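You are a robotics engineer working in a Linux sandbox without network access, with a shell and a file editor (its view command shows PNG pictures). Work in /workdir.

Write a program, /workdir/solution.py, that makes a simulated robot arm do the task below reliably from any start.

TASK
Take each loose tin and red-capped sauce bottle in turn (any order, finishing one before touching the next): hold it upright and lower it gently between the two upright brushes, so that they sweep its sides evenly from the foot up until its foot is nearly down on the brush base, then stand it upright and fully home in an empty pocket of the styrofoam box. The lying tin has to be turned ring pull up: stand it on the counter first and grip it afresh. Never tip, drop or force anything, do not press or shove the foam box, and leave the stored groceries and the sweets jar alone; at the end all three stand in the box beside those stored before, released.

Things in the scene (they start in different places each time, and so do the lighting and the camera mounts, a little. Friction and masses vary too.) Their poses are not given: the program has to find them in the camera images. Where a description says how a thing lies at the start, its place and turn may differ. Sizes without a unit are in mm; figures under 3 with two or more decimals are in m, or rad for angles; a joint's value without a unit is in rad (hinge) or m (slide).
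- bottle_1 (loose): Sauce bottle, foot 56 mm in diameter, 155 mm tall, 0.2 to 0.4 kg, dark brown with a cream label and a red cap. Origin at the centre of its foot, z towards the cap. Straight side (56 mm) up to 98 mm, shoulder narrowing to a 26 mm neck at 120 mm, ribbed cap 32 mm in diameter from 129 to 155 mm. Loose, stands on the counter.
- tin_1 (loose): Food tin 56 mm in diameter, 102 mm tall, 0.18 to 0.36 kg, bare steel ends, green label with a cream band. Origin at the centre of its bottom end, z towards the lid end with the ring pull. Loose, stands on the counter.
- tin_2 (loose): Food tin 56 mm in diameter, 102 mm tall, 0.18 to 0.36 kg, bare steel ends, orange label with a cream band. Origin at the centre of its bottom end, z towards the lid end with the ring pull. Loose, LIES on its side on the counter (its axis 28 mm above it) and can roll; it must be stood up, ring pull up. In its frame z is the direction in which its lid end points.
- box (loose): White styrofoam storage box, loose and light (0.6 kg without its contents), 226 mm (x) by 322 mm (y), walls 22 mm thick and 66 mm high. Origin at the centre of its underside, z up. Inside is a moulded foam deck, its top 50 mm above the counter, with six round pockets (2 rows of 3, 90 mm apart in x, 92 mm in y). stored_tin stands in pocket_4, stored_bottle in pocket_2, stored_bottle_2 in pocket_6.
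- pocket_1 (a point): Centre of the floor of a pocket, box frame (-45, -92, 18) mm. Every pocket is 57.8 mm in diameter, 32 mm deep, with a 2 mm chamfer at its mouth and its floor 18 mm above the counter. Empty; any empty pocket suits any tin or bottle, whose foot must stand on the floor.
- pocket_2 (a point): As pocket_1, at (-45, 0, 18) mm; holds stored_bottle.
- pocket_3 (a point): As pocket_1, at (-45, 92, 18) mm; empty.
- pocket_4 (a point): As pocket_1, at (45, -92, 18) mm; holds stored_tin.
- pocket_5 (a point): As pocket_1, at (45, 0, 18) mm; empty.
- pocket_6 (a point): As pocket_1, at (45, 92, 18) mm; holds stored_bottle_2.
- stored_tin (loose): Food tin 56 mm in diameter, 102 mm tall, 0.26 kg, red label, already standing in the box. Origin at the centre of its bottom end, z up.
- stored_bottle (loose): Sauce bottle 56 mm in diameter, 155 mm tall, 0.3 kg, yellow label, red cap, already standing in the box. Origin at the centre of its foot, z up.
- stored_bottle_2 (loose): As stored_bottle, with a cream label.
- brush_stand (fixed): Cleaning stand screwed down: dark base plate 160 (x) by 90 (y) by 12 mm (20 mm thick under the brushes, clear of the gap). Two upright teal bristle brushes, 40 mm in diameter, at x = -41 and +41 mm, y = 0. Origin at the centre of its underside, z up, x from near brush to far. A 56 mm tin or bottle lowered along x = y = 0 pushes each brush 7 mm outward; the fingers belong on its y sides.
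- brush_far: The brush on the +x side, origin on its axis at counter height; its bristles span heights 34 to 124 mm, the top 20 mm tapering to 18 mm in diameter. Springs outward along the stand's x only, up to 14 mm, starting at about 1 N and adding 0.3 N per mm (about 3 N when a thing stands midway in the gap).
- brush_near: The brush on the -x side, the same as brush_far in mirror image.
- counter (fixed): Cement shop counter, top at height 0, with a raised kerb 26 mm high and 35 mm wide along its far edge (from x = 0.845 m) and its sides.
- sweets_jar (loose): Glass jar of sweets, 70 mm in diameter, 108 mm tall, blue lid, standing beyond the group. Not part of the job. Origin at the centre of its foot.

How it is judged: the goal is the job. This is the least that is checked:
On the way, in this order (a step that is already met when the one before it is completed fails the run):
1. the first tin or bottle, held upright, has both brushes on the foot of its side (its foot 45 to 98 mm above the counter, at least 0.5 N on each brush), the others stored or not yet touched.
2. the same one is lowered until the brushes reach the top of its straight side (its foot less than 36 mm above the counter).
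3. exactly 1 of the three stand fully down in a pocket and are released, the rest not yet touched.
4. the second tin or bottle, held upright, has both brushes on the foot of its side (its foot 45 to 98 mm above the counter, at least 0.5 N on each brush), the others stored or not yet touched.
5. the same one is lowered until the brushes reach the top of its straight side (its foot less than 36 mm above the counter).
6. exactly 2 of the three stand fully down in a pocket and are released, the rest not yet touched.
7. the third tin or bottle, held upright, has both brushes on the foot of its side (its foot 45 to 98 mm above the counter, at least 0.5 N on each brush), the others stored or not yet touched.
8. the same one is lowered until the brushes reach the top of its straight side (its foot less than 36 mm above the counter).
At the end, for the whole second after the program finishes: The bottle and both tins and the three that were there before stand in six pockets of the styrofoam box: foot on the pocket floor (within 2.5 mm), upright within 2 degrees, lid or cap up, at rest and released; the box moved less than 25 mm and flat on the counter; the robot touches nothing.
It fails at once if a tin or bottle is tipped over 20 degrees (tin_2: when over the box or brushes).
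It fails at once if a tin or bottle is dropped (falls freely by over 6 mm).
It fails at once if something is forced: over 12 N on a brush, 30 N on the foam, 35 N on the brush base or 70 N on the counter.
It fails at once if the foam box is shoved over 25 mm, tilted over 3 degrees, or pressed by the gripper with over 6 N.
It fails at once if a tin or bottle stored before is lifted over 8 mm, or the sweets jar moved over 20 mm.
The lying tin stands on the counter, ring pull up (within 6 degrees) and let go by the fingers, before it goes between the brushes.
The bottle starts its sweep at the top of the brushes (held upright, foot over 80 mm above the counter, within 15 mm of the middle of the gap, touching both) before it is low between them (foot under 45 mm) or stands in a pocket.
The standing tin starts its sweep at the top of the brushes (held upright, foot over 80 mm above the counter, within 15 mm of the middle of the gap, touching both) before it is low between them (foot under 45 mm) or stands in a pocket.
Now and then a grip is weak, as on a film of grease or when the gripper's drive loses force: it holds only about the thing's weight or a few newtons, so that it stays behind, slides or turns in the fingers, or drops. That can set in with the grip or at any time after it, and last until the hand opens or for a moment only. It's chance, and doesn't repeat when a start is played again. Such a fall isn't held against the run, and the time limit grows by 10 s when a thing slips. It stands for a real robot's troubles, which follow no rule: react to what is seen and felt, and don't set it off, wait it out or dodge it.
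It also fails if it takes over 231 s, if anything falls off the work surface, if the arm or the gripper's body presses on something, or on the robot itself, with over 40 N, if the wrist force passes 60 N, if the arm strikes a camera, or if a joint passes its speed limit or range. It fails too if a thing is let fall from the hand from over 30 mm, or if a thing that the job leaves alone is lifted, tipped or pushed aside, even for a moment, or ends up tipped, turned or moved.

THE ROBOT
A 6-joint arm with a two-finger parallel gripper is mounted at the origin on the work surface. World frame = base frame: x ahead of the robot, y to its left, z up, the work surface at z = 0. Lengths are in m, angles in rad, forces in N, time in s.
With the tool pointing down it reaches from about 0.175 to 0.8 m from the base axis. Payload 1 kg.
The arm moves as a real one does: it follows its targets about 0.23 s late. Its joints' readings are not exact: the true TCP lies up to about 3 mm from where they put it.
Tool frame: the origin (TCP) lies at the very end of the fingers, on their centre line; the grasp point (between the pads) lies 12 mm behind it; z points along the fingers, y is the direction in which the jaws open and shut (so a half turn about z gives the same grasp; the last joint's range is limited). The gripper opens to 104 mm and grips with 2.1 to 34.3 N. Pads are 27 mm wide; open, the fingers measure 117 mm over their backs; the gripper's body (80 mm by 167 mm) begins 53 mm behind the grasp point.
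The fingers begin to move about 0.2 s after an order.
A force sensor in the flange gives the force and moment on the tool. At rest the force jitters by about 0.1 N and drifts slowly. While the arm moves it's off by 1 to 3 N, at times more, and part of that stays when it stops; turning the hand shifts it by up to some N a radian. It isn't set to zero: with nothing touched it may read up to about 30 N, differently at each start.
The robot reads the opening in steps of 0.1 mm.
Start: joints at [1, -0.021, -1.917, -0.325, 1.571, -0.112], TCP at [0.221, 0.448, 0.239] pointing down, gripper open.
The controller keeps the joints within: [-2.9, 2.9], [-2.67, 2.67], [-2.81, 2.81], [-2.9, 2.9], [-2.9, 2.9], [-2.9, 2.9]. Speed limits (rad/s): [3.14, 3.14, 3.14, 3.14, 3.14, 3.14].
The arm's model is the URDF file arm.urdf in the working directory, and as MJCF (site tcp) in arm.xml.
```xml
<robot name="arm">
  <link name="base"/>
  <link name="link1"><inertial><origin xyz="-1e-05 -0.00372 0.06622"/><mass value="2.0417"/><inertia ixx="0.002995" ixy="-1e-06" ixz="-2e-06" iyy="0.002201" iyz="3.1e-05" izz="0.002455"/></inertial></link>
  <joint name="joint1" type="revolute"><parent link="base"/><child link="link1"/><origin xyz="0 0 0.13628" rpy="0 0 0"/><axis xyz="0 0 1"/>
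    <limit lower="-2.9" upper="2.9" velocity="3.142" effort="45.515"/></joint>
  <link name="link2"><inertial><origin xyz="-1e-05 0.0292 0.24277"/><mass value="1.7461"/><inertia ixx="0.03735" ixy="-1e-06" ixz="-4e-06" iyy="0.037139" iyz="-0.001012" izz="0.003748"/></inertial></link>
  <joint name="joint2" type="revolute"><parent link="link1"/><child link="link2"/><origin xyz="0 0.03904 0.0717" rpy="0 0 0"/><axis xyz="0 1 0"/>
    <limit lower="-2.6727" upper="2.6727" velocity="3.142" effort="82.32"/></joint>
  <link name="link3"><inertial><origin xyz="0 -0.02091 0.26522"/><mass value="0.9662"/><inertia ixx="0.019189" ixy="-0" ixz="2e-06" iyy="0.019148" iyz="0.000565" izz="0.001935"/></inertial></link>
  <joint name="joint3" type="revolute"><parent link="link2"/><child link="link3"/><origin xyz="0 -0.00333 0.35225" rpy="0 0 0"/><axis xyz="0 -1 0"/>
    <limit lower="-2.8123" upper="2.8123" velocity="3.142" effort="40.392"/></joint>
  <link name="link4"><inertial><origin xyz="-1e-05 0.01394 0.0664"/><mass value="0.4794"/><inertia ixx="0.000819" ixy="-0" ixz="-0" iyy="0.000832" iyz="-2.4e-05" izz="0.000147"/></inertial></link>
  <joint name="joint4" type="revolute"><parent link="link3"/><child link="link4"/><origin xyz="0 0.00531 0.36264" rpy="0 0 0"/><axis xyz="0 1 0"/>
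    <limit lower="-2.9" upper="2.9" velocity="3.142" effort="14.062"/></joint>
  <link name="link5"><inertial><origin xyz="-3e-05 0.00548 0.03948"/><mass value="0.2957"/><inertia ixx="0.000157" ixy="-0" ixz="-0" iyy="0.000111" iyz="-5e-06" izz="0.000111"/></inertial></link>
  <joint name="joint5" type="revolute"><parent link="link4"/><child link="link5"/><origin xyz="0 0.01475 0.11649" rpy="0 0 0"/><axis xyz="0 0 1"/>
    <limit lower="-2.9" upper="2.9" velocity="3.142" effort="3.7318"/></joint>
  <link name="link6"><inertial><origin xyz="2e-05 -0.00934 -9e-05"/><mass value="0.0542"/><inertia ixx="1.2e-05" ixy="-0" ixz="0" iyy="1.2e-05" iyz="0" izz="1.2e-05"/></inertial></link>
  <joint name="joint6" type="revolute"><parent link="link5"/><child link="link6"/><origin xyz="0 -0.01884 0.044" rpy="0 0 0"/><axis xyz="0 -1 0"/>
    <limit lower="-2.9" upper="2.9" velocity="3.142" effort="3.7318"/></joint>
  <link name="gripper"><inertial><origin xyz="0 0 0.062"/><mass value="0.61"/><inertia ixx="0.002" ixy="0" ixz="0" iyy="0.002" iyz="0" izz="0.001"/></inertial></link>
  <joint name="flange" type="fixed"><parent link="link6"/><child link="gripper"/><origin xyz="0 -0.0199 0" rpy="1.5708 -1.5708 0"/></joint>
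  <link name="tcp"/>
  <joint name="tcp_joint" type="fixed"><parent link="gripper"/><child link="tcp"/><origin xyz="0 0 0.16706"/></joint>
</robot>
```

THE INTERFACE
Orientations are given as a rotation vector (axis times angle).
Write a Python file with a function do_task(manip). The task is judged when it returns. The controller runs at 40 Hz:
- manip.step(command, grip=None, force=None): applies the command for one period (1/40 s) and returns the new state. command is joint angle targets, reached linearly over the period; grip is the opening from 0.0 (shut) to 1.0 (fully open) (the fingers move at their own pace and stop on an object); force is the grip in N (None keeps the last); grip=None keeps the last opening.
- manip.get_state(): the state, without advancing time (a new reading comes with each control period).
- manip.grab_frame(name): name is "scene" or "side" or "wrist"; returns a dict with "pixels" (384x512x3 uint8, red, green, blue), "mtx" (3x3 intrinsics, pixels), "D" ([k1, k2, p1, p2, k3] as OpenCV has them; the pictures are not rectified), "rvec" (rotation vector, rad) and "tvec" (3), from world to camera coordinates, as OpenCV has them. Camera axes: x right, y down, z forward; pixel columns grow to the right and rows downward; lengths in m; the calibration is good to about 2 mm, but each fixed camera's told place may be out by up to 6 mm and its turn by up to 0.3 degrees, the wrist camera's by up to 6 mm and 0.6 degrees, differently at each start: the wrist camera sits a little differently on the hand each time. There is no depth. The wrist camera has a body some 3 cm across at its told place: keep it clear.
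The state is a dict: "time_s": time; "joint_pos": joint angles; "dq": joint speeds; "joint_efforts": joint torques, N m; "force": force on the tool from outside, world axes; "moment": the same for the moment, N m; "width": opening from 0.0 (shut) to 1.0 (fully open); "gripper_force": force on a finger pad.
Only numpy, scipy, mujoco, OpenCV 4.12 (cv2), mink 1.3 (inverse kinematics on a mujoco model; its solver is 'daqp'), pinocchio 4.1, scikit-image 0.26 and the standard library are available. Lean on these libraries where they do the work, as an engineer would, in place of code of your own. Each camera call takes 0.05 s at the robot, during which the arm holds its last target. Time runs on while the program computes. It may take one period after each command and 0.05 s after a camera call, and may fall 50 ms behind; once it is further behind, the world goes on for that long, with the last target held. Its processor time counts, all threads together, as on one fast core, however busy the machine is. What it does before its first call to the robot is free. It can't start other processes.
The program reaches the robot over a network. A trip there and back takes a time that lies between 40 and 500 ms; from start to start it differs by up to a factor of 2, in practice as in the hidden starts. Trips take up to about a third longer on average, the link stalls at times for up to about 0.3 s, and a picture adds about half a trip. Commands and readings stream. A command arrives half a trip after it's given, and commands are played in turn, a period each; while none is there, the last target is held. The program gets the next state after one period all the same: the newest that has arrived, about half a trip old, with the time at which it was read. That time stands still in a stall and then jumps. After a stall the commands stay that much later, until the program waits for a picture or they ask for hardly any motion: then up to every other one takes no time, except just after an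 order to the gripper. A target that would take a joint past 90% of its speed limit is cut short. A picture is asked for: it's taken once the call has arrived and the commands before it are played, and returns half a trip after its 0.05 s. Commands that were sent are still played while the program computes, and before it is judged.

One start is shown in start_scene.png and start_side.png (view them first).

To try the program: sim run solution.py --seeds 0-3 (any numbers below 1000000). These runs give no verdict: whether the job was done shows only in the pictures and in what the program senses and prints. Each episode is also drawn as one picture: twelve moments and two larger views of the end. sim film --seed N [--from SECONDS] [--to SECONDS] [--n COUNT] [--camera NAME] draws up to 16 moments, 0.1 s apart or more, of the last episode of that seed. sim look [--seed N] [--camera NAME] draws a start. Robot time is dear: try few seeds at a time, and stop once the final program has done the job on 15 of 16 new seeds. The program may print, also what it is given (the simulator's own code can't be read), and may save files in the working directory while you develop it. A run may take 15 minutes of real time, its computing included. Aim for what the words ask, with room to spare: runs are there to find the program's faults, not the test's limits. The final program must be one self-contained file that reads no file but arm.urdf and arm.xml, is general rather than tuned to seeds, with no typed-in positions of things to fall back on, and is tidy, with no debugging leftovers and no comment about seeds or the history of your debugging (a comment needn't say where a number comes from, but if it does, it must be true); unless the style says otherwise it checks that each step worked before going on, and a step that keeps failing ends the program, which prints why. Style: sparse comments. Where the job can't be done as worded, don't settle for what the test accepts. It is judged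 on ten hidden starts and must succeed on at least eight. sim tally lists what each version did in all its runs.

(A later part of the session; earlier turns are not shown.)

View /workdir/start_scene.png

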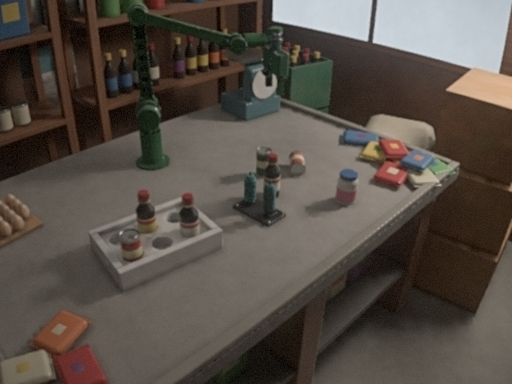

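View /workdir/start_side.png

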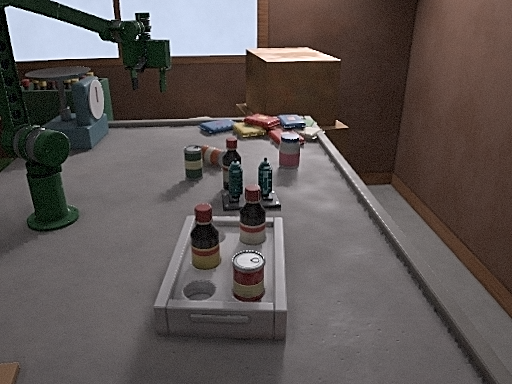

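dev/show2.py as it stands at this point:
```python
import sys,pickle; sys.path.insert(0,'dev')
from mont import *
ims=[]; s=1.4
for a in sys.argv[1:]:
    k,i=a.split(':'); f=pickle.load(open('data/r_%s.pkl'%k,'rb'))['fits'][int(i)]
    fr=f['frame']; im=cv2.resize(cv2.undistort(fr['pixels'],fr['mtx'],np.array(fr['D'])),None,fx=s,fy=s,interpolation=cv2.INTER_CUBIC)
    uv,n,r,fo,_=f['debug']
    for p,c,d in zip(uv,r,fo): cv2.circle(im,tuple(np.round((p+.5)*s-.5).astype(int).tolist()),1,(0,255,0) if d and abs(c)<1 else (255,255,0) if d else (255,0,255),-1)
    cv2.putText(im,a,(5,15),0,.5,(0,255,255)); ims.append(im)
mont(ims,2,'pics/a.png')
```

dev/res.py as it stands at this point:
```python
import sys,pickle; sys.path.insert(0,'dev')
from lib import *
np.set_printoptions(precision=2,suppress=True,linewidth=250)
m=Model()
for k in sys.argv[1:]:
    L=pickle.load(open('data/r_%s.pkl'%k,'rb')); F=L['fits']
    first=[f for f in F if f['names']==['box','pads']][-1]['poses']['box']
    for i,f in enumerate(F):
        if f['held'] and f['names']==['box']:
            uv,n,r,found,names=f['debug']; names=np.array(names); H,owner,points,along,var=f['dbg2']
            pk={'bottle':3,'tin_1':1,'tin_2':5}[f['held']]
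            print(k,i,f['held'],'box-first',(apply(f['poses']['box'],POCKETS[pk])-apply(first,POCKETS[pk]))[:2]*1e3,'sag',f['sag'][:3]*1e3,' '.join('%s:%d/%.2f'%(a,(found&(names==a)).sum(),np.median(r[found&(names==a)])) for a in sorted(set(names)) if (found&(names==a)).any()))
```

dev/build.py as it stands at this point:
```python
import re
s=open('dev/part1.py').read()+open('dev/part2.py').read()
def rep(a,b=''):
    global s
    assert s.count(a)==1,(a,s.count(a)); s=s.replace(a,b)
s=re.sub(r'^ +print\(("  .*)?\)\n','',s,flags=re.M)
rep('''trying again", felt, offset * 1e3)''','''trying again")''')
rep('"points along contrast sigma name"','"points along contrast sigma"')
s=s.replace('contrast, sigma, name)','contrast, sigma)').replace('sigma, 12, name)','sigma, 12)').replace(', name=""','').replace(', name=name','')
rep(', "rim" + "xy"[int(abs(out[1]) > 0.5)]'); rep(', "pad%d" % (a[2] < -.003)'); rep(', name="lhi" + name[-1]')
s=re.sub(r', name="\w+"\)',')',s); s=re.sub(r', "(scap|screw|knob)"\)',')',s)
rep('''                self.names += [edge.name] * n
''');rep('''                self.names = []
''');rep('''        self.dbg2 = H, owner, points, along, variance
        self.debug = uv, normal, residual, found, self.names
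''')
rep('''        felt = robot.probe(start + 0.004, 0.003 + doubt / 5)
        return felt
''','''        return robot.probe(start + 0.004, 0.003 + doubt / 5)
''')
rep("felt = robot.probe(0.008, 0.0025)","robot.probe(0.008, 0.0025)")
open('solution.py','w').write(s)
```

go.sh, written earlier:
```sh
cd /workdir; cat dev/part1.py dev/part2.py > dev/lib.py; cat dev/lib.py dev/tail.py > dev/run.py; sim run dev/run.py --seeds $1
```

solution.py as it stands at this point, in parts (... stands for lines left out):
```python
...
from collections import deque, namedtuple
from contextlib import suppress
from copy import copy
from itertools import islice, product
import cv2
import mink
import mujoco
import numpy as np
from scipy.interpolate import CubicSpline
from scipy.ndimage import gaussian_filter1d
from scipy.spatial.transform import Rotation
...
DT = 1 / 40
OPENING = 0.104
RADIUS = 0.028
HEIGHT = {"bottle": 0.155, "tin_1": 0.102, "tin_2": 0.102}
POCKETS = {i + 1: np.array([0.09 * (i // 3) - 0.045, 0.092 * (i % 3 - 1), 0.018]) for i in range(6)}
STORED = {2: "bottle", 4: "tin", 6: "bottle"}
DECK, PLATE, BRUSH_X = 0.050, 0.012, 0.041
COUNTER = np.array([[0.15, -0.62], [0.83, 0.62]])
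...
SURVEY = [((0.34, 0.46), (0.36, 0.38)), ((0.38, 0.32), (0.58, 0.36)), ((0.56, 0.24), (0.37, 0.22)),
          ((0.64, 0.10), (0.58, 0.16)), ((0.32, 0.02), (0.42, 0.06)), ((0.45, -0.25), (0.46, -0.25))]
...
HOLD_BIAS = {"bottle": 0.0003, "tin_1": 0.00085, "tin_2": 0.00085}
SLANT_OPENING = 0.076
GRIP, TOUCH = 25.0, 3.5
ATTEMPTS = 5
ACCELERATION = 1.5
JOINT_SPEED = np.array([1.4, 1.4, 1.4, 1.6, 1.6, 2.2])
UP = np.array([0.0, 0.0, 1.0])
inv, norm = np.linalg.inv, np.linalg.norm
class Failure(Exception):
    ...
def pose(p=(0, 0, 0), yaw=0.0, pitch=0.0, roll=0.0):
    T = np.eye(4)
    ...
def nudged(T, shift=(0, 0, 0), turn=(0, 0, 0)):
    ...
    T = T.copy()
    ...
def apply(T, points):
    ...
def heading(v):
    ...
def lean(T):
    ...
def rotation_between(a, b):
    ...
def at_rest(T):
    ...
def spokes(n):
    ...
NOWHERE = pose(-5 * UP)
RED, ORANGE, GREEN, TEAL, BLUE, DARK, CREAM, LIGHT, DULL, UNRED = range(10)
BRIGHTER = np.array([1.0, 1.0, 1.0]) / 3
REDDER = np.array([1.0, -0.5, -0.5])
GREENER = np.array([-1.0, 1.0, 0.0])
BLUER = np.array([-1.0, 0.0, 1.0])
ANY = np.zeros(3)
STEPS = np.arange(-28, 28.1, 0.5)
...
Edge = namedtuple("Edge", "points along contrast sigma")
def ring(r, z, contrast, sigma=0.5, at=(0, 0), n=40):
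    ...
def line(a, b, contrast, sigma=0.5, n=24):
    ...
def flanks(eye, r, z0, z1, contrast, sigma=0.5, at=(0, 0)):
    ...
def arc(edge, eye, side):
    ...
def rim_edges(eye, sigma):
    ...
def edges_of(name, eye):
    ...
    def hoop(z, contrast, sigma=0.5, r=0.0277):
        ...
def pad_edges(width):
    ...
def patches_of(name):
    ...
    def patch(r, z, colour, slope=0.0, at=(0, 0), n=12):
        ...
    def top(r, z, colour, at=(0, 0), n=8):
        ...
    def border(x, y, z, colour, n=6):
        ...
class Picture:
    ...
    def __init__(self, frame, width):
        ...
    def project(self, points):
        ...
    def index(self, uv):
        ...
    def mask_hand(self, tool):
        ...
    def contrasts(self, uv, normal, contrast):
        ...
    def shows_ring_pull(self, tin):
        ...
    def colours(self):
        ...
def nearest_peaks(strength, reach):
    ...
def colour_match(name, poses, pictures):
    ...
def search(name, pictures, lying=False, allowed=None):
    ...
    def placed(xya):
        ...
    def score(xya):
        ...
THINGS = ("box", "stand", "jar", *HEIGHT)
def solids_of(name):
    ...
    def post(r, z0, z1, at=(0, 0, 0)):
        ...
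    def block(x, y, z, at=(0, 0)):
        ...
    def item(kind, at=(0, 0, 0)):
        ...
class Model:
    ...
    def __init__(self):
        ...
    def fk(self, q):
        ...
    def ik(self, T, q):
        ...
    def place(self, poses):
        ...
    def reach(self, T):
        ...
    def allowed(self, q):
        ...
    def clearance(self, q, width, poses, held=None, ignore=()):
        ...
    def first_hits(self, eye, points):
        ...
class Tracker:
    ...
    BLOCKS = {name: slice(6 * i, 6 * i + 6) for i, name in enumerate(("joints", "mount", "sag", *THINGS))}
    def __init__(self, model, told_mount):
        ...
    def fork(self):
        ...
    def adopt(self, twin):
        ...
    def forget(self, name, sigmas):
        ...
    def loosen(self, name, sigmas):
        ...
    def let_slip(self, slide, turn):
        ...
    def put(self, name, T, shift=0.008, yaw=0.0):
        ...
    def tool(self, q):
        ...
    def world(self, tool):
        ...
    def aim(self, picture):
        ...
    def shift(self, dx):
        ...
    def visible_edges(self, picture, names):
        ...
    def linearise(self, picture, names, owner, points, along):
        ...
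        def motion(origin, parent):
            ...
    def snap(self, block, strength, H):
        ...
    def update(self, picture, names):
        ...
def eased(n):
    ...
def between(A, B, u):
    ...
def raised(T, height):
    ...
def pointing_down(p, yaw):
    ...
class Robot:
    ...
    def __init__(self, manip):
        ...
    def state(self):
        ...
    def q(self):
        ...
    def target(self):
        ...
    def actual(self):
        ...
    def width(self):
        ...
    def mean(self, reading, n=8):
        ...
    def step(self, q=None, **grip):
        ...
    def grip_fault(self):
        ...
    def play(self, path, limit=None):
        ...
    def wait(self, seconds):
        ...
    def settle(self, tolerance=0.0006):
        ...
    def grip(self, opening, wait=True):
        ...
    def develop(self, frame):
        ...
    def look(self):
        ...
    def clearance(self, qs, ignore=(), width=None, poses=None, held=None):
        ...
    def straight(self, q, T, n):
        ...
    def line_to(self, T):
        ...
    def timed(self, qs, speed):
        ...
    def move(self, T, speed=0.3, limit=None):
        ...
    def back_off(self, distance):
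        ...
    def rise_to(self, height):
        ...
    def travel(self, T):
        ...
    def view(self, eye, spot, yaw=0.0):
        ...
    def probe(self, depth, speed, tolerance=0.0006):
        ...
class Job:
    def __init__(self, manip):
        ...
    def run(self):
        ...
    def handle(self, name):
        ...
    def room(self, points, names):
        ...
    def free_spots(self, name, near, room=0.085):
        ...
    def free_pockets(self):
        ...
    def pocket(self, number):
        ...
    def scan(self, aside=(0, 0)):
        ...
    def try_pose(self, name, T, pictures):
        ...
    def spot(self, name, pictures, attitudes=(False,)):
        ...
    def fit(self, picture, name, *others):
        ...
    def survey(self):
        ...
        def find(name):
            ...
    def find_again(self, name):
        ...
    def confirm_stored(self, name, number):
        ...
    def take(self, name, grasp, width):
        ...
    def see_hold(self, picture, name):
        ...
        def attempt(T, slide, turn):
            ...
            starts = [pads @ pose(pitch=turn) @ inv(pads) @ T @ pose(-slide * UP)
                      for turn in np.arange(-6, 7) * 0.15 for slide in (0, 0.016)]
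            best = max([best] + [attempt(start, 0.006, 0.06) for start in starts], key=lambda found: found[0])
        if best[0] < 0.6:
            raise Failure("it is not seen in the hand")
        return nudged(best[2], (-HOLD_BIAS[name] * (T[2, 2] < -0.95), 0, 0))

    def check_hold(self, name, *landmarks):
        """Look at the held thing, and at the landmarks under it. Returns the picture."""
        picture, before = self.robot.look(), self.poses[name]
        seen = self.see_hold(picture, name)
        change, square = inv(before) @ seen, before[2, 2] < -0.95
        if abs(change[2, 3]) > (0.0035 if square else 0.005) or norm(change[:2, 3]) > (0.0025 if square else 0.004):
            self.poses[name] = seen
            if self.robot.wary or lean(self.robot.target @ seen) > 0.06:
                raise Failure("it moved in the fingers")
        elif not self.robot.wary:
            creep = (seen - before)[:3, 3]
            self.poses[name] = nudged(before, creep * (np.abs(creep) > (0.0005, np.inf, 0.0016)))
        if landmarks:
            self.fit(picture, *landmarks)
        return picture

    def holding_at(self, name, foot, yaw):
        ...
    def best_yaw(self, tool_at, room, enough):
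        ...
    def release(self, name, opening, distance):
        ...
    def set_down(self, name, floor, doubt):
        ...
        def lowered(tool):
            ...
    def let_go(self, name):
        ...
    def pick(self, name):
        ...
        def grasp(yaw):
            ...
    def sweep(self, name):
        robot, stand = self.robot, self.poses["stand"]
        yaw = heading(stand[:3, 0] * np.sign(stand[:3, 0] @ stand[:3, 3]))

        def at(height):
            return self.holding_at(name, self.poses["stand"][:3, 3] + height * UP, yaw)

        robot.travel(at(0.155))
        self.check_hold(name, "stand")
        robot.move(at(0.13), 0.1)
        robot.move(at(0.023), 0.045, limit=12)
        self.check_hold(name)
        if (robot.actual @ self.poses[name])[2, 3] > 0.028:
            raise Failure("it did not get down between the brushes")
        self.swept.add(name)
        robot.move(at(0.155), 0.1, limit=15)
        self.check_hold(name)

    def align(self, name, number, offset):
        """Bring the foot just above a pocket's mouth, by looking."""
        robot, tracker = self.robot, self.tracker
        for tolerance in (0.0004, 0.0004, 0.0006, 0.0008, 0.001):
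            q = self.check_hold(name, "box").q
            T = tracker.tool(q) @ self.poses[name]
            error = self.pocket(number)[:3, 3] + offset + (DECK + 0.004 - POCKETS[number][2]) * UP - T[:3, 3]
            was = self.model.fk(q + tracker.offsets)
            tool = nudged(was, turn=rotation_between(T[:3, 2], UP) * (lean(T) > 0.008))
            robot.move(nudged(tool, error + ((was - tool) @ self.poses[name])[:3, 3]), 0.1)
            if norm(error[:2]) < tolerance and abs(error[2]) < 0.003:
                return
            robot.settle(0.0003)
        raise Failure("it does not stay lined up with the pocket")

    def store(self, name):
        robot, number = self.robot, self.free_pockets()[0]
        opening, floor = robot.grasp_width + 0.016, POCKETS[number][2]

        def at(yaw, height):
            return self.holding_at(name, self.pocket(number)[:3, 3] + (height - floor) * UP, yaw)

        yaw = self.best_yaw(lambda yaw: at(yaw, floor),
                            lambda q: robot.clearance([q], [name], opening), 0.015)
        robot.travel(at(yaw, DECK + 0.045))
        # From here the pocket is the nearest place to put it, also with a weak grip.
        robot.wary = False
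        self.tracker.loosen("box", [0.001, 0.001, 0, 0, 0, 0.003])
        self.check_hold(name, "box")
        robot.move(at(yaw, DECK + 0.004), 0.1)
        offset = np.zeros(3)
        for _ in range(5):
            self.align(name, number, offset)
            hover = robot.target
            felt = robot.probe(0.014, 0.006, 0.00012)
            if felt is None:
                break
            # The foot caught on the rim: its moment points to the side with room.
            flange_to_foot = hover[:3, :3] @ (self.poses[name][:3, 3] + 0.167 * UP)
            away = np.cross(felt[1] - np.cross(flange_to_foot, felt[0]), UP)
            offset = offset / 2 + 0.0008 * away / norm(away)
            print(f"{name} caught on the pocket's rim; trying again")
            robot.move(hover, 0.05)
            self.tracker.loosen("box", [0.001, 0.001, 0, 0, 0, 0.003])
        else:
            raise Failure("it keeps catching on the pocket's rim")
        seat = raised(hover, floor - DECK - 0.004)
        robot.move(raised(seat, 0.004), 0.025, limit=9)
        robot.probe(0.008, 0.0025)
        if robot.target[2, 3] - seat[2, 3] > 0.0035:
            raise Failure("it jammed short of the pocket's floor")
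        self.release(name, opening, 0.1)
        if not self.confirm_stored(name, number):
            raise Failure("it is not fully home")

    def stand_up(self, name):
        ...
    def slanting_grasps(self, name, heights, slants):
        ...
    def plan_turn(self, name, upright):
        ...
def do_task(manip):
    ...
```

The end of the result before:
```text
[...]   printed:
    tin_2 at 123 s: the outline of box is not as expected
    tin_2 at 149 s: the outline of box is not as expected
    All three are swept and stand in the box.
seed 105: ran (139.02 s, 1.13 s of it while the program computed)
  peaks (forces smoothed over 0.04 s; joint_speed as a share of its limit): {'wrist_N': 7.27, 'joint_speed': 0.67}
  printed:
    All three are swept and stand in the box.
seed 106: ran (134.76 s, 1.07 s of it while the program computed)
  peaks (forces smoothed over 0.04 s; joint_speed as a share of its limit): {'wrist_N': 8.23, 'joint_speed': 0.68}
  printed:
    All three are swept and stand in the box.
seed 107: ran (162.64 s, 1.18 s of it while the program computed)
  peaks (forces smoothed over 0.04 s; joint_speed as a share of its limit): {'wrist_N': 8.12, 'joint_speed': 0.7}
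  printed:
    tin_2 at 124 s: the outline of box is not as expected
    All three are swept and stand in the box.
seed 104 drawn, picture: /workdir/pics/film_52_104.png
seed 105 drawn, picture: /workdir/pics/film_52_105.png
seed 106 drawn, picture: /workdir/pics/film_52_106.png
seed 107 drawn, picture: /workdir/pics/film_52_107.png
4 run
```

```bash
cd /workdir; bash dev/go.sh 104 > dev/out.txt 2>&1; tail -32 dev/out.txt | cut -c1-150; python3 - <<'E'
import pickle,glob
for k in range(16,29):
    F=pickle.load(open('data/r_%d.pkl'%k,'rb'))['fits']
    print(k,[(i,f['held'],round(f['r']['box'],2),len(f['debug'][0])) for i,f in enumerate(F) if f['names']==['box'] and f['held'] and (f['r']['box']<.75 or k==28)])
E
```

```text
      hold 37.6 0.86 3.31 1.00 [ 0.65  0.11 -1.06] 
      error [-0.26 -0.1  -0.23]
      seat -0.252415576854792 (array([-1.86,  0.31,  5.69]), array([0.11, 0.33, 0.  ]))
      stored [ 0.07  0.1  -0.54]
      ring 0.07762253271235307
      hold 54.7 0.98 3.72 1.00 [ 0.84  0.11 -0.21] 
      hold 56.9 0.97 3.66 1.00 [ 0.92  0.12 -0.09] 
      hold 62.5 0.92 3.76 1.00 [0.31 0.21 0.01] 
      hold 65.6 0.97 3.66 1.00 [ 0.92  0.11 -0.06] 
      hold 69.9 0.88 3.40 1.00 [ 1.11  0.1  -0.76] 
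      hold 71.3 0.92 3.50 1.00 [0.96 0.05 0.44] 
      error [-0.21  0.19 -0.16]
      seat -0.6000757235820608 (array([-1.26,  0.62,  5.19]), array([ 0.14,  0.31, -0.01]))
      stored [ 0.56 -0.73 -1.16]
      spot tin_2 [0.52 0.44 0.03] 1.6 18.2 0.98 [0.62]
      plan True 0.014 0.06 [0.48 0.44 0.  ] 0
      hold 91.6 0.96 3.18 1.00 [ 0.56  0.01 -0.14] 
      hold 94.9 0.72 2.39 1.00 [ 0.6  -0.07  0.11]   down -0.332457918022 (array([-1.35, -0.7 ,  5.17]), array([0.36, 0.64, 0.19]))
      ring 0.08117099135063206
      hold 105.8 0.91 2.82 1.00 [ 0.77  0.08 -0.05] 
      hold 108.5 0.95 2.61 0.98 [ 0.7  -0.03  0.94] 
      hold 114.2 0.95 3.21 1.00 [ 0.71 -0.09  0.39] 
      hold 117.3 0.94 2.63 0.99 [ 0.77 -0.03  0.88] 
      hold 121.3 0.92 2.60 1.00 [0.69 0.06 0.09] 
      hold 122.7 0.91 2.53 1.01 [0.7  0.04 0.04] 
      error [ 0.09  0.31 -0.13]
      seat -0.4144361837851718 (array([-1.39,  0.3 ,  5.45]), array([0.23, 0.28, 0.03]))
      stored [ 1.31 -0.42 -0.17]
    All three are swept and stand in the box.
    LOG 28
seed 104 drawn, picture: /workdir/pics/film_53_104.png
1 run
16 []
17 []
18 []
19 [(56, 'tin_1', np.float64(0.67), 30)]
20 []
21 []
22 []
23 []
24 []
25 []
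26 [(64, 'tin_1', np.float64(0.72), 47)]
27 []
28 [(36, 'bottle', np.float64(0.96), 200), (39, 'bottle', np.float64(0.99), 140), (53, 'tin_1', np.float64(0.97), 105), (56, 'tin_1', np.float64(0.98), 40), (78, 'tin_2', np.float64(0.98), 124), (81, 'tin_2', np.float64(0.76), 59)]
```

```bash
cd /workdir; python3 dev/show2.py 28:78 28:81 19:56 26:64; python3 dev/res.py 28
```

View /workdir/pics/a.png

```text
28 36 bottle box-first [ 0.03 -0.06] sag [-0.05  0.03 -0.01] mouthF:37/0.10 mouthN:55/-0.01 rimx:29/0.01 rimy:40/-0.05 scap:27/-0.20 slid:6/-0.21
28 39 bottle box-first [-0.05 -0.13] sag [ 0.05  0.06 -0.01] mouthF:18/0.12 mouthN:43/-0.06 rimx:18/-0.03 rimy:38/-0.10 scap:23/-0.40
28 53 tin_1 box-first [-0.56  0.06] sag [ 0.08 -0.06 -0.18] mouthF:14/-0.38 mouthN:38/0.03 rimx:13/-0.12 slid:40/-0.31
28 56 tin_1 box-first [-0.6   0.11] sag [ 0.04 -0.06 -0.07] mouthN:9/0.02 rimx:11/-0.22 slid:20/-0.76
28 78 tin_2 box-first [-0.82  0.18] sag [ 0.02  0.   -0.09] mouthF:1/-0.49 mouthN:20/-0.02 rimx:28/0.20 rimy:20/-0.35 scap:14/0.43 slid:40/-0.14
28 81 tin_2 box-first [-0.71  0.26] sag [-0.09 -0.11 -0.11] mouthN:3/-0.01 rimx:13/0.17 rimy:6/-0.05 scap:11/1.89 slid:25/0.35
```

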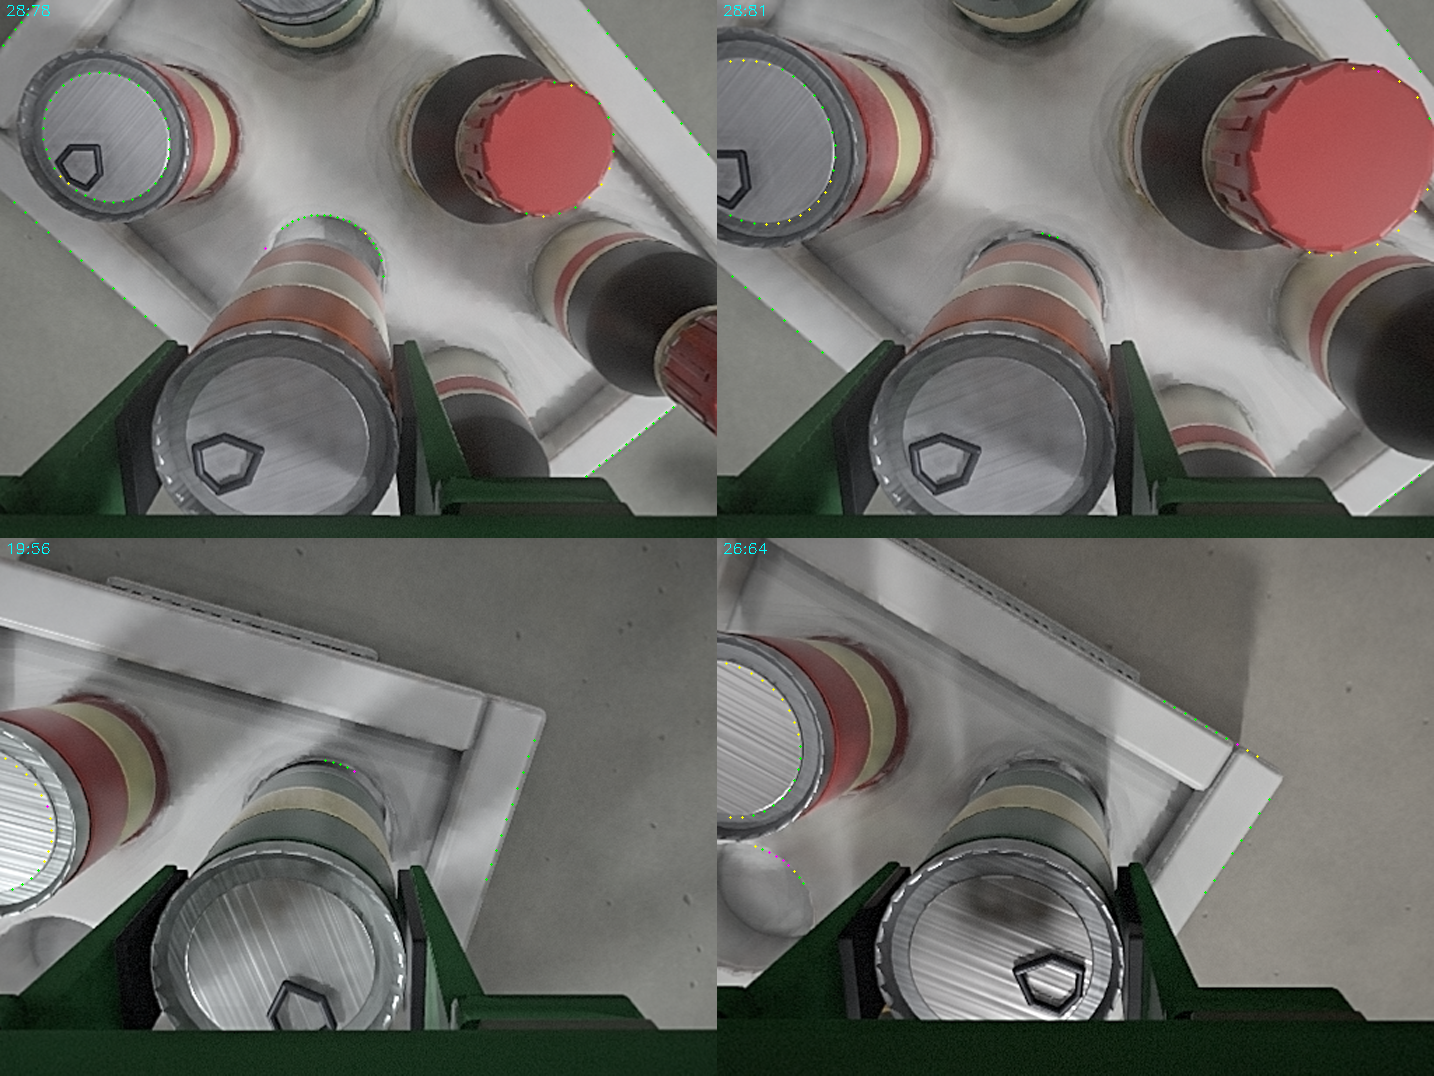

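```bash
cd /workdir; python3 - <<'E'
import pickle,collections,numpy as np
D=collections.defaultdict(list)
for k in range(16,29):
    F=pickle.load(open('data/r_%d.pkl'%k,'rb'))['fits']
    for i,f in enumerate(F):
        n=f['names']
        if f['held'] and n==['stand']: D['stand held'].append(f['r']['stand'])
        elif n==['box','pads']: D['boxpads'].append(f['r']['box'])
        elif len(n)==2: D[tuple(n)].append(f['r'][n[0]])
        elif n==['pads'] and F[i+1]['names']!=['pads']: D['pads'].append(f['r']['pads'])
        elif not f['held'] and i+1<len(F) and F[i+1]['held']: D['pre-grasp '+n[0]].append(f['r'][n[0]])
        elif f['held'] and n==[f['held']] and F[i-1]['t']!=f['t']: D['held '+n[0]].append(f['r'][n[0]])
for k,v in D.items(): print(k,len(v),np.sort(v)[:8].round(2))
E
python3 - <<'E'
def rep(a,b):
    global s
    assert s.count(a)==1,(a,s.count(a)); s=s.replace(a,b)
s=open('/workdir/dev/part2.py').read()
rep('''    def check_hold(self, name, *landmarks):
        """Look at the held thing, and at the landmarks under it. Returns the picture."""''','''    def check_hold(self, name):
        """Look whether the held thing has moved in the fingers. Returns the picture."""''')
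rep('''        if landmarks:
            self.fit(picture, *landmarks)
''','')
rep('self.check_hold(name, "stand")','self.fit(self.check_hold(name), "stand")')
rep('''            q = self.check_hold(name, "box").q
            T = tracker.tool(q) @ self.poses[name]
''','''            picture = self.check_hold(name)
            # This low, too little of the box may be in view; then the fit from higher up stands.
            with suppress(Failure):
                self.fit(picture, "box")
            T = tracker.tool(picture.q) @ self.poses[name]
''')
rep("was = self.model.fk(q + tracker.offsets)","was = self.model.fk(picture.q + tracker.offsets)")
rep('self.check_hold(name, "box")','self.fit(self.check_hold(name), "box")')
open('/workdir/dev/part2.py','w').write(s)
E
cd /workdir; python3 dev/build.py; python3 -m pyflakes solution.py; sed -n '/^class Job/,$p' solution.py | sed -n 1,40p
```

```text
pads 13 [1. 1. 1. 1. 1. 1. 1. 1.]
boxpads 26 [0.97 0.97 0.98 0.98 0.98 0.98 0.98 0.98]
pre-grasp bottle 18 [0.85 0.86 0.88 0.9  0.9  0.91 0.91 0.91]
held bottle 81 [0.42 0.59 0.66 0.7  0.77 0.78 0.8  0.8 ]
stand held 33 [1. 1. 1. 1. 1. 1. 1. 1.]
('bottle', 'box') 12 [0.81 0.82 0.82 0.83 0.84 0.85 0.86 0.9 ]
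pre-grasp tin_1 12 [0.82 0.89 0.9  0.92 0.93 0.95 0.97 0.97]
held tin_1 72 [0.15 0.48 0.71 0.8  0.81 0.82 0.85 0.85]
('tin_1', 'box') 11 [0.9  0.91 0.93 0.94 0.95 0.95 0.95 0.96]
('tin_2', 'jar') 13 [0.96 0.97 0.97 0.98 0.98 0.98 0.99 0.99]
pre-grasp tin_2 25 [0.78 0.85 0.88 0.89 0.92 0.93 0.93 0.93]
held tin_2 90 [0.31 0.6  0.69 0.71 0.71 0.72 0.74 0.75]
('tin_2', 'box') 10 [0.85 0.87 0.88 0.88 0.9  0.91 0.93 0.94]
('bottle', 'jar') 4 [0.81 0.82 0.84 0.86]
class Job:
    def __init__(self, manip):
        self.robot = Robot(manip)
        self.tracker, self.model = self.robot.tracker, self.robot.model
        self.poses, self.swept, self.last_known = self.tracker.poses, set(), None

    def run(self):
        self.survey()
        # The tall bottle is in the hand's way, and the lying tin needs the most room.
        for name in ("bottle", "tin_1", "tin_2"):
            self.handle(name)
        print("All three are swept and stand in the box.")

    def handle(self, name):
        for attempt in range(ATTEMPTS):
            try:
                if attempt:
                    self.let_go(name)
                    if self.find_again(name):
                        return
                for _ in range(2):
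                    if lean(self.poses[name]) > 0.5:
                        self.stand_up(name)
                self.pick(name)
                if name not in self.swept:
                    self.sweep(name)
                return self.store(name)
            except Failure as failure:
                print(f"{name} at {self.robot.state['time_s']:.0f} s: {failure}")
        with suppress(Failure):
            self.let_go(name)
        raise Failure(f"{name} could not be stored in {ATTEMPTS} attempts")

    # ------------------------------------------------------------ finding things

    def room(self, points, names):
        """How far points are from the footprints of the named things."""
        gaps = np.full(len(points), np.inf)
        for name in set(names) & set(self.poses):
            T = self.poses[name]
```

```bash
cd /workdir; sim run solution.py --seeds 200-203; sim run solution.py --seeds 204-207
```

```text
seed 200: ran (139.18 s, 1.02 s of it while the program computed)
  peaks (forces smoothed over 0.04 s; joint_speed as a share of its limit): {'wrist_N': 7.58, 'joint_speed': 0.69}
  printed:
    All three are swept and stand in the box.
seed 201: ran (134.73 s, 1.15 s of it while the program computed)
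  peaks (forces smoothed over 0.04 s; joint_speed as a share of its limit): {'wrist_N': 7.29, 'joint_speed': 0.68}
  printed:
    All three are swept and stand in the box.
seed 202: ran (150.13 s, 2.4 s of it while the program computed)
  peaks (forces smoothed over 0.04 s; joint_speed as a share of its limit): {'wrist_N': 7.12, 'joint_speed': 0.69}
  printed:
    All three are swept and stand in the box.
seed 203: ran (137.13 s, 1.07 s of it while the program computed)
  peaks (forces smoothed over 0.04 s; joint_speed as a share of its limit): {'wrist_N': 7.06, 'joint_speed': 0.69}
  printed:
    All three are swept and stand in the box.
seed 200 drawn, picture: /workdir/pics/film_57_200.png
seed 201 drawn, picture: /workdir/pics/film_57_201.png
seed 202 drawn, picture: /workdir/pics/film_57_202.png
seed 203 drawn, picture: /workdir/pics/film_57_203.png
4 run
seed 204: ran (132.77 s, 1.12 s of it while the program computed)
  peaks (forces smoothed over 0.04 s; joint_speed as a share of its limit): {'wrist_N': 7.62, 'joint_speed': 0.67}
  printed:
    All three are swept and stand in the box.
seed 205: ran (136.34 s, 1.07 s of it while the program computed)
  peaks (forces smoothed over 0.04 s; joint_speed as a share of its limit): {'wrist_N': 8.39, 'joint_speed': 0.69}
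  printed:
    All three are swept and stand in the box.
seed 206: ran (147.32 s, 1.18 s of it while the program computed)
  peaks (forces smoothed over 0.04 s; joint_speed as a share of its limit): {'wrist_N': 7.64, 'joint_speed': 0.68}
  printed:
    bottle at 25 s: it slipped out of the fingers
    All three are swept and stand in the box.
seed 207: ran (150.13 s, 1.12 s of it while the program computed)
  peaks (forces smoothed over 0.04 s; joint_speed as a share of its limit): {'wrist_N': 9.48, 'joint_speed': 0.69}
  printed:
    bottle at 24 s: it moved in the fingers
    All three are swept and stand in the box.
seed 204 drawn, picture: /workdir/pics/film_61_204.png
seed 205 drawn, picture: /workdir/pics/film_61_205.png
seed 206 drawn, picture: /workdir/pics/film_61_206.png
seed 207 drawn, picture: /workdir/pics/film_61_207.png
4 run
```

```bash
cd /workdir; sim run solution.py --seeds 208-211; sim run solution.py --seeds 212-215; sim film --seed 206 --from 22 --to 28 --n 12 --camera side; sim tally | tail -5
```

```text
seed 208: ran (138.87 s, 1.1 s of it while the program computed)
  peaks (forces smoothed over 0.04 s; joint_speed as a share of its limit): {'wrist_N': 11.82, 'joint_speed': 0.68}
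  printed:
    All three are swept and stand in the box.
seed 209: ran (147.16 s, 1.0 s of it while the program computed)
  peaks (forces smoothed over 0.04 s; joint_speed as a share of its limit): {'wrist_N': 8.95, 'joint_speed': 0.68}
  printed:
    tin_1 at 54 s: the grip went weak
    All three are swept and stand in the box.
seed 210: ran (151.58 s, 1.09 s of it while the program computed)
  peaks (forces smoothed over 0.04 s; joint_speed as a share of its limit): {'wrist_N': 7.37, 'joint_speed': 0.67}
  printed:
    tin_2 at 91 s: the grip went weak
    All three are swept and stand in the box.
seed 211: ran (135.92 s, 1.02 s of it while the program computed)
  peaks (forces smoothed over 0.04 s; joint_speed as a share of its limit): {'wrist_N': 8.42, 'joint_speed': 0.67}
  printed:
    All three are swept and stand in the box.
seed 208 drawn, picture: /workdir/pics/film_65_208.png
seed 209 drawn, picture: /workdir/pics/film_65_209.png
seed 210 drawn, picture: /workdir/pics/film_65_210.png
seed 211 drawn, picture: /workdir/pics/film_65_211.png
4 run
seed 212: ran (149.92 s, 1.0 s of it while the program computed)
  peaks (forces smoothed over 0.04 s; joint_speed as a share of its limit): {'wrist_N': 7.64, 'joint_speed': 0.68}
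  printed:
    tin_2 at 107 s: it moved in the fingers
    All three are swept and stand in the box.
seed 213: ran (140.14 s, 0.97 s of it while the program computed)
  peaks (forces smoothed over 0.04 s; joint_speed as a share of its limit): {'wrist_N': 9.19, 'joint_speed': 0.68}
  printed:
    All three are swept and stand in the box.
seed 214: ran (153.67 s, 1.12 s of it while the program computed)
  peaks (forces smoothed over 0.04 s; joint_speed as a share of its limit): {'wrist_N': 7.93, 'joint_speed': 0.69}
  printed:
    tin_1 at 58 s: it moved in the fingers
    All three are swept and stand in the box.
seed 215: ran (137.43 s, 1.07 s of it while the program computed)
  peaks (forces smoothed over 0.04 s; joint_speed as a share of its limit): {'wrist_N': 9.13, 'joint_speed': 0.69}
  printed:
    All three are swept and stand in the box.
seed 212 drawn, picture: /workdir/pics/film_69_212.png
seed 213 drawn, picture: /workdir/pics/film_69_213.png
seed 214 drawn, picture: /workdir/pics/film_69_214.png
seed 215 drawn, picture: /workdir/pics/film_69_215.png
4 run
picture: /workdir/pics/part_3_206.png
version 12, dev/run.py: 4 runs, on seeds 14-17; peak wrist force 8 N, highest fall 106 mm, largest shift of a thing to be left alone 0 mm
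version 13, dev/run.py: 4 runs, on seeds 18-21; peak wrist force 8 N, highest fall 85 mm, largest shift of a thing to be left alone 0 mm
version 14, solution.py: 8 runs, on seeds 100-107; peak wrist force 11 N, highest fall 0 mm, largest shift of a thing to be left alone 0 mm
version 15, dev/run.py: 1 runs, on seeds 104; peak wrist force 7 N, highest fall 0 mm, largest shift of a thing to be left alone 0 mm
version 16, solution.py as it stands: 16 runs, on seeds 200-215; peak wrist force 12 N, highest fall 0 mm, largest shift of a thing to be left alone 0 mm
```

```bash
cd /workdir; python3 - <<'E'
import cv2,glob,numpy as np
ims=[]
for s in range(200,216):
    im=cv2.imread(glob.glob('pics/film_*_%d.png'%s)[0])[675:]
    w=cv2.resize(im[:,:600],(400,300),interpolation=cv2.INTER_AREA); side=im[100:400,780:1100]
    t=np.hstack([w,side]); cv2.putText(t,str(s),(330,25),0,.8,(0,255,255),2); ims.append(t)
for n in (0,1): cv2.imwrite('pics/end%d.png'%n,np.vstack([np.hstack(ims[8*n+i:8*n+i+2]) for i in range(0,8,2)]))
E
grep -n -i -E 'seed|debug|open\(|pickle|from_file' solution.py; grep -n '#' solution.py | grep -v -- '-----'; wc -l solution.py
```

View /workdir/pics/end0.png

View /workdir/pics/end1.png

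View /workdir/pics/part_3_206.png

```text
391:        spec, shape = mujoco.MjSpec.from_file("arm.xml"), mujoco.mjtGeom
29:# Where the camera hangs and where it looks, to cover the counter within reach.
32:# How far along the tool's x the edge fit misplaces the foot of a thing held from above.
102:# An outline: the colour changes by `contrast` towards its left, as seen against `along`.
144:            # From nearly above, an end wall's handle shows just beyond its edge.
152:        # Close up, only the pockets' own mouths are exact enough to aim by.
564:                # Errors along one edge are much alike, so it counts as no more than five readings.
676:        self.wary = False  # whether to stop at the first sign of a weak grip
875:        # The tall bottle is in the hand's way, and the lying tin needs the most room.
947:            # Colours do not tell a lying tin's ends apart, but edges do: its band is off centre, towards the lid.
975:        # Two views with the hand turned between them tell the camera's mount from the box's place.
1150:        # The second look is from squarely above it, should the first have been well off.
1187:            # This low, too little of the box may be in view; then the fit from higher up stands.
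1210:        # From here the pocket is the nearest place to put it, also with a weak grip.
1222:            # The foot caught on the rim: its moment points to the side with room.
1273:        # Rolling the hand about the thing's axis lifts its housing over a near neighbour.
1326 solution.py
```

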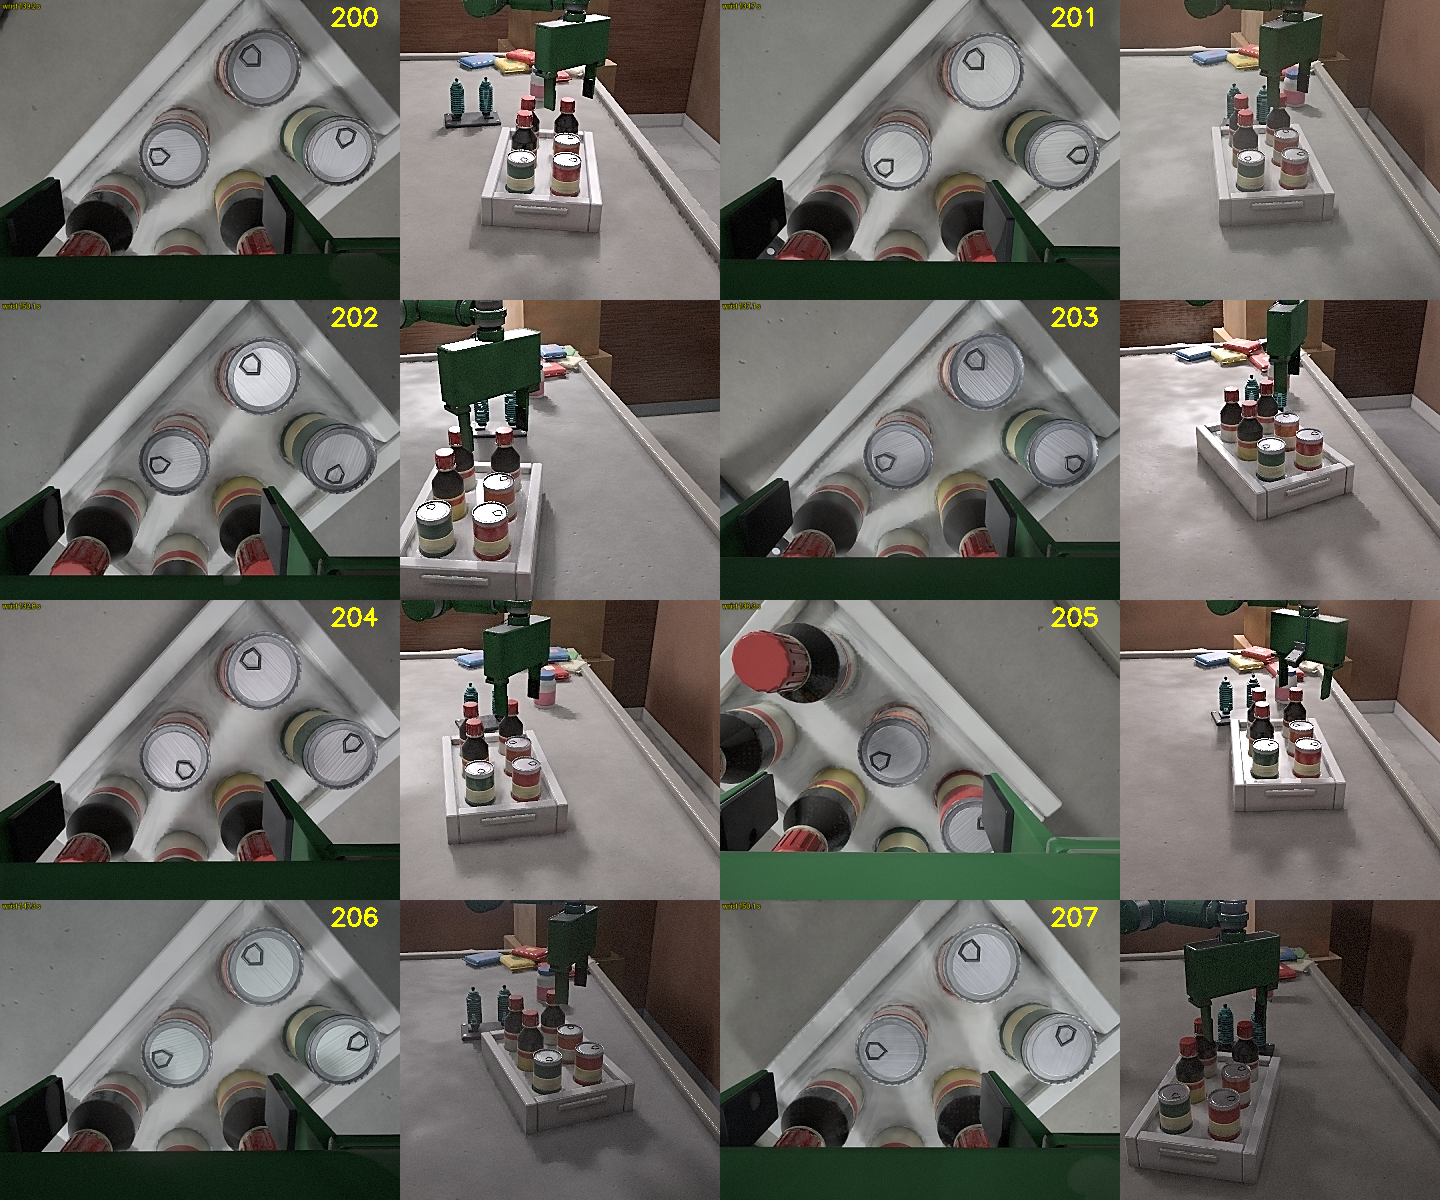

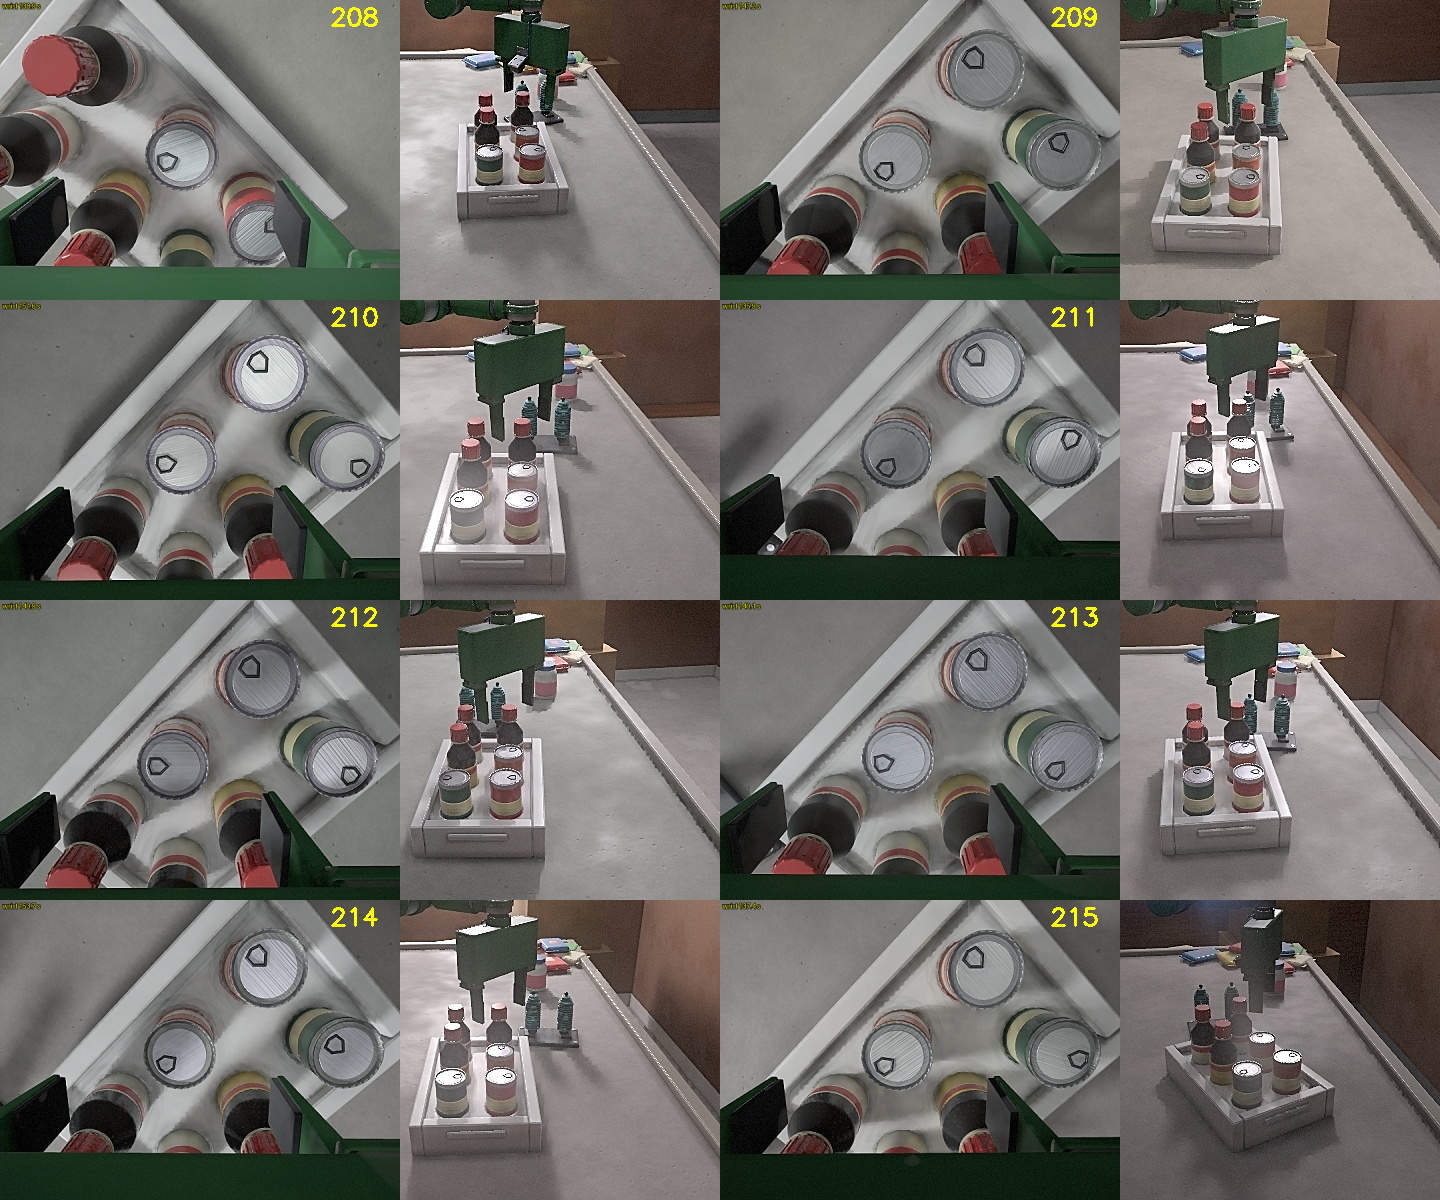

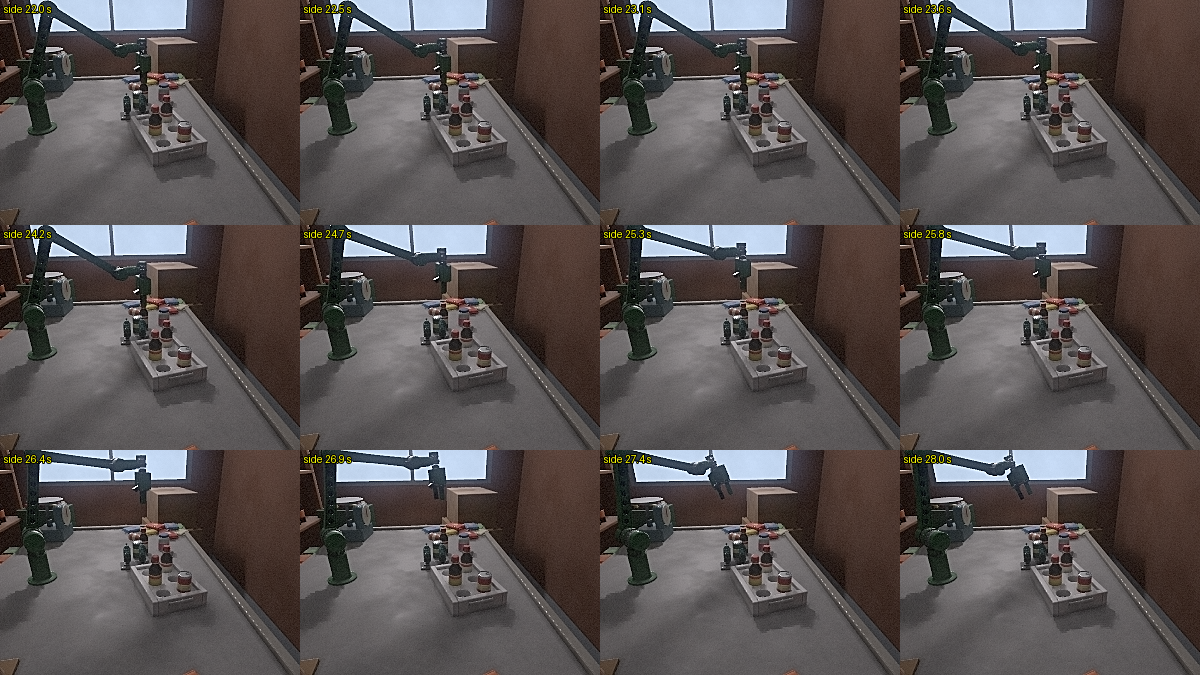

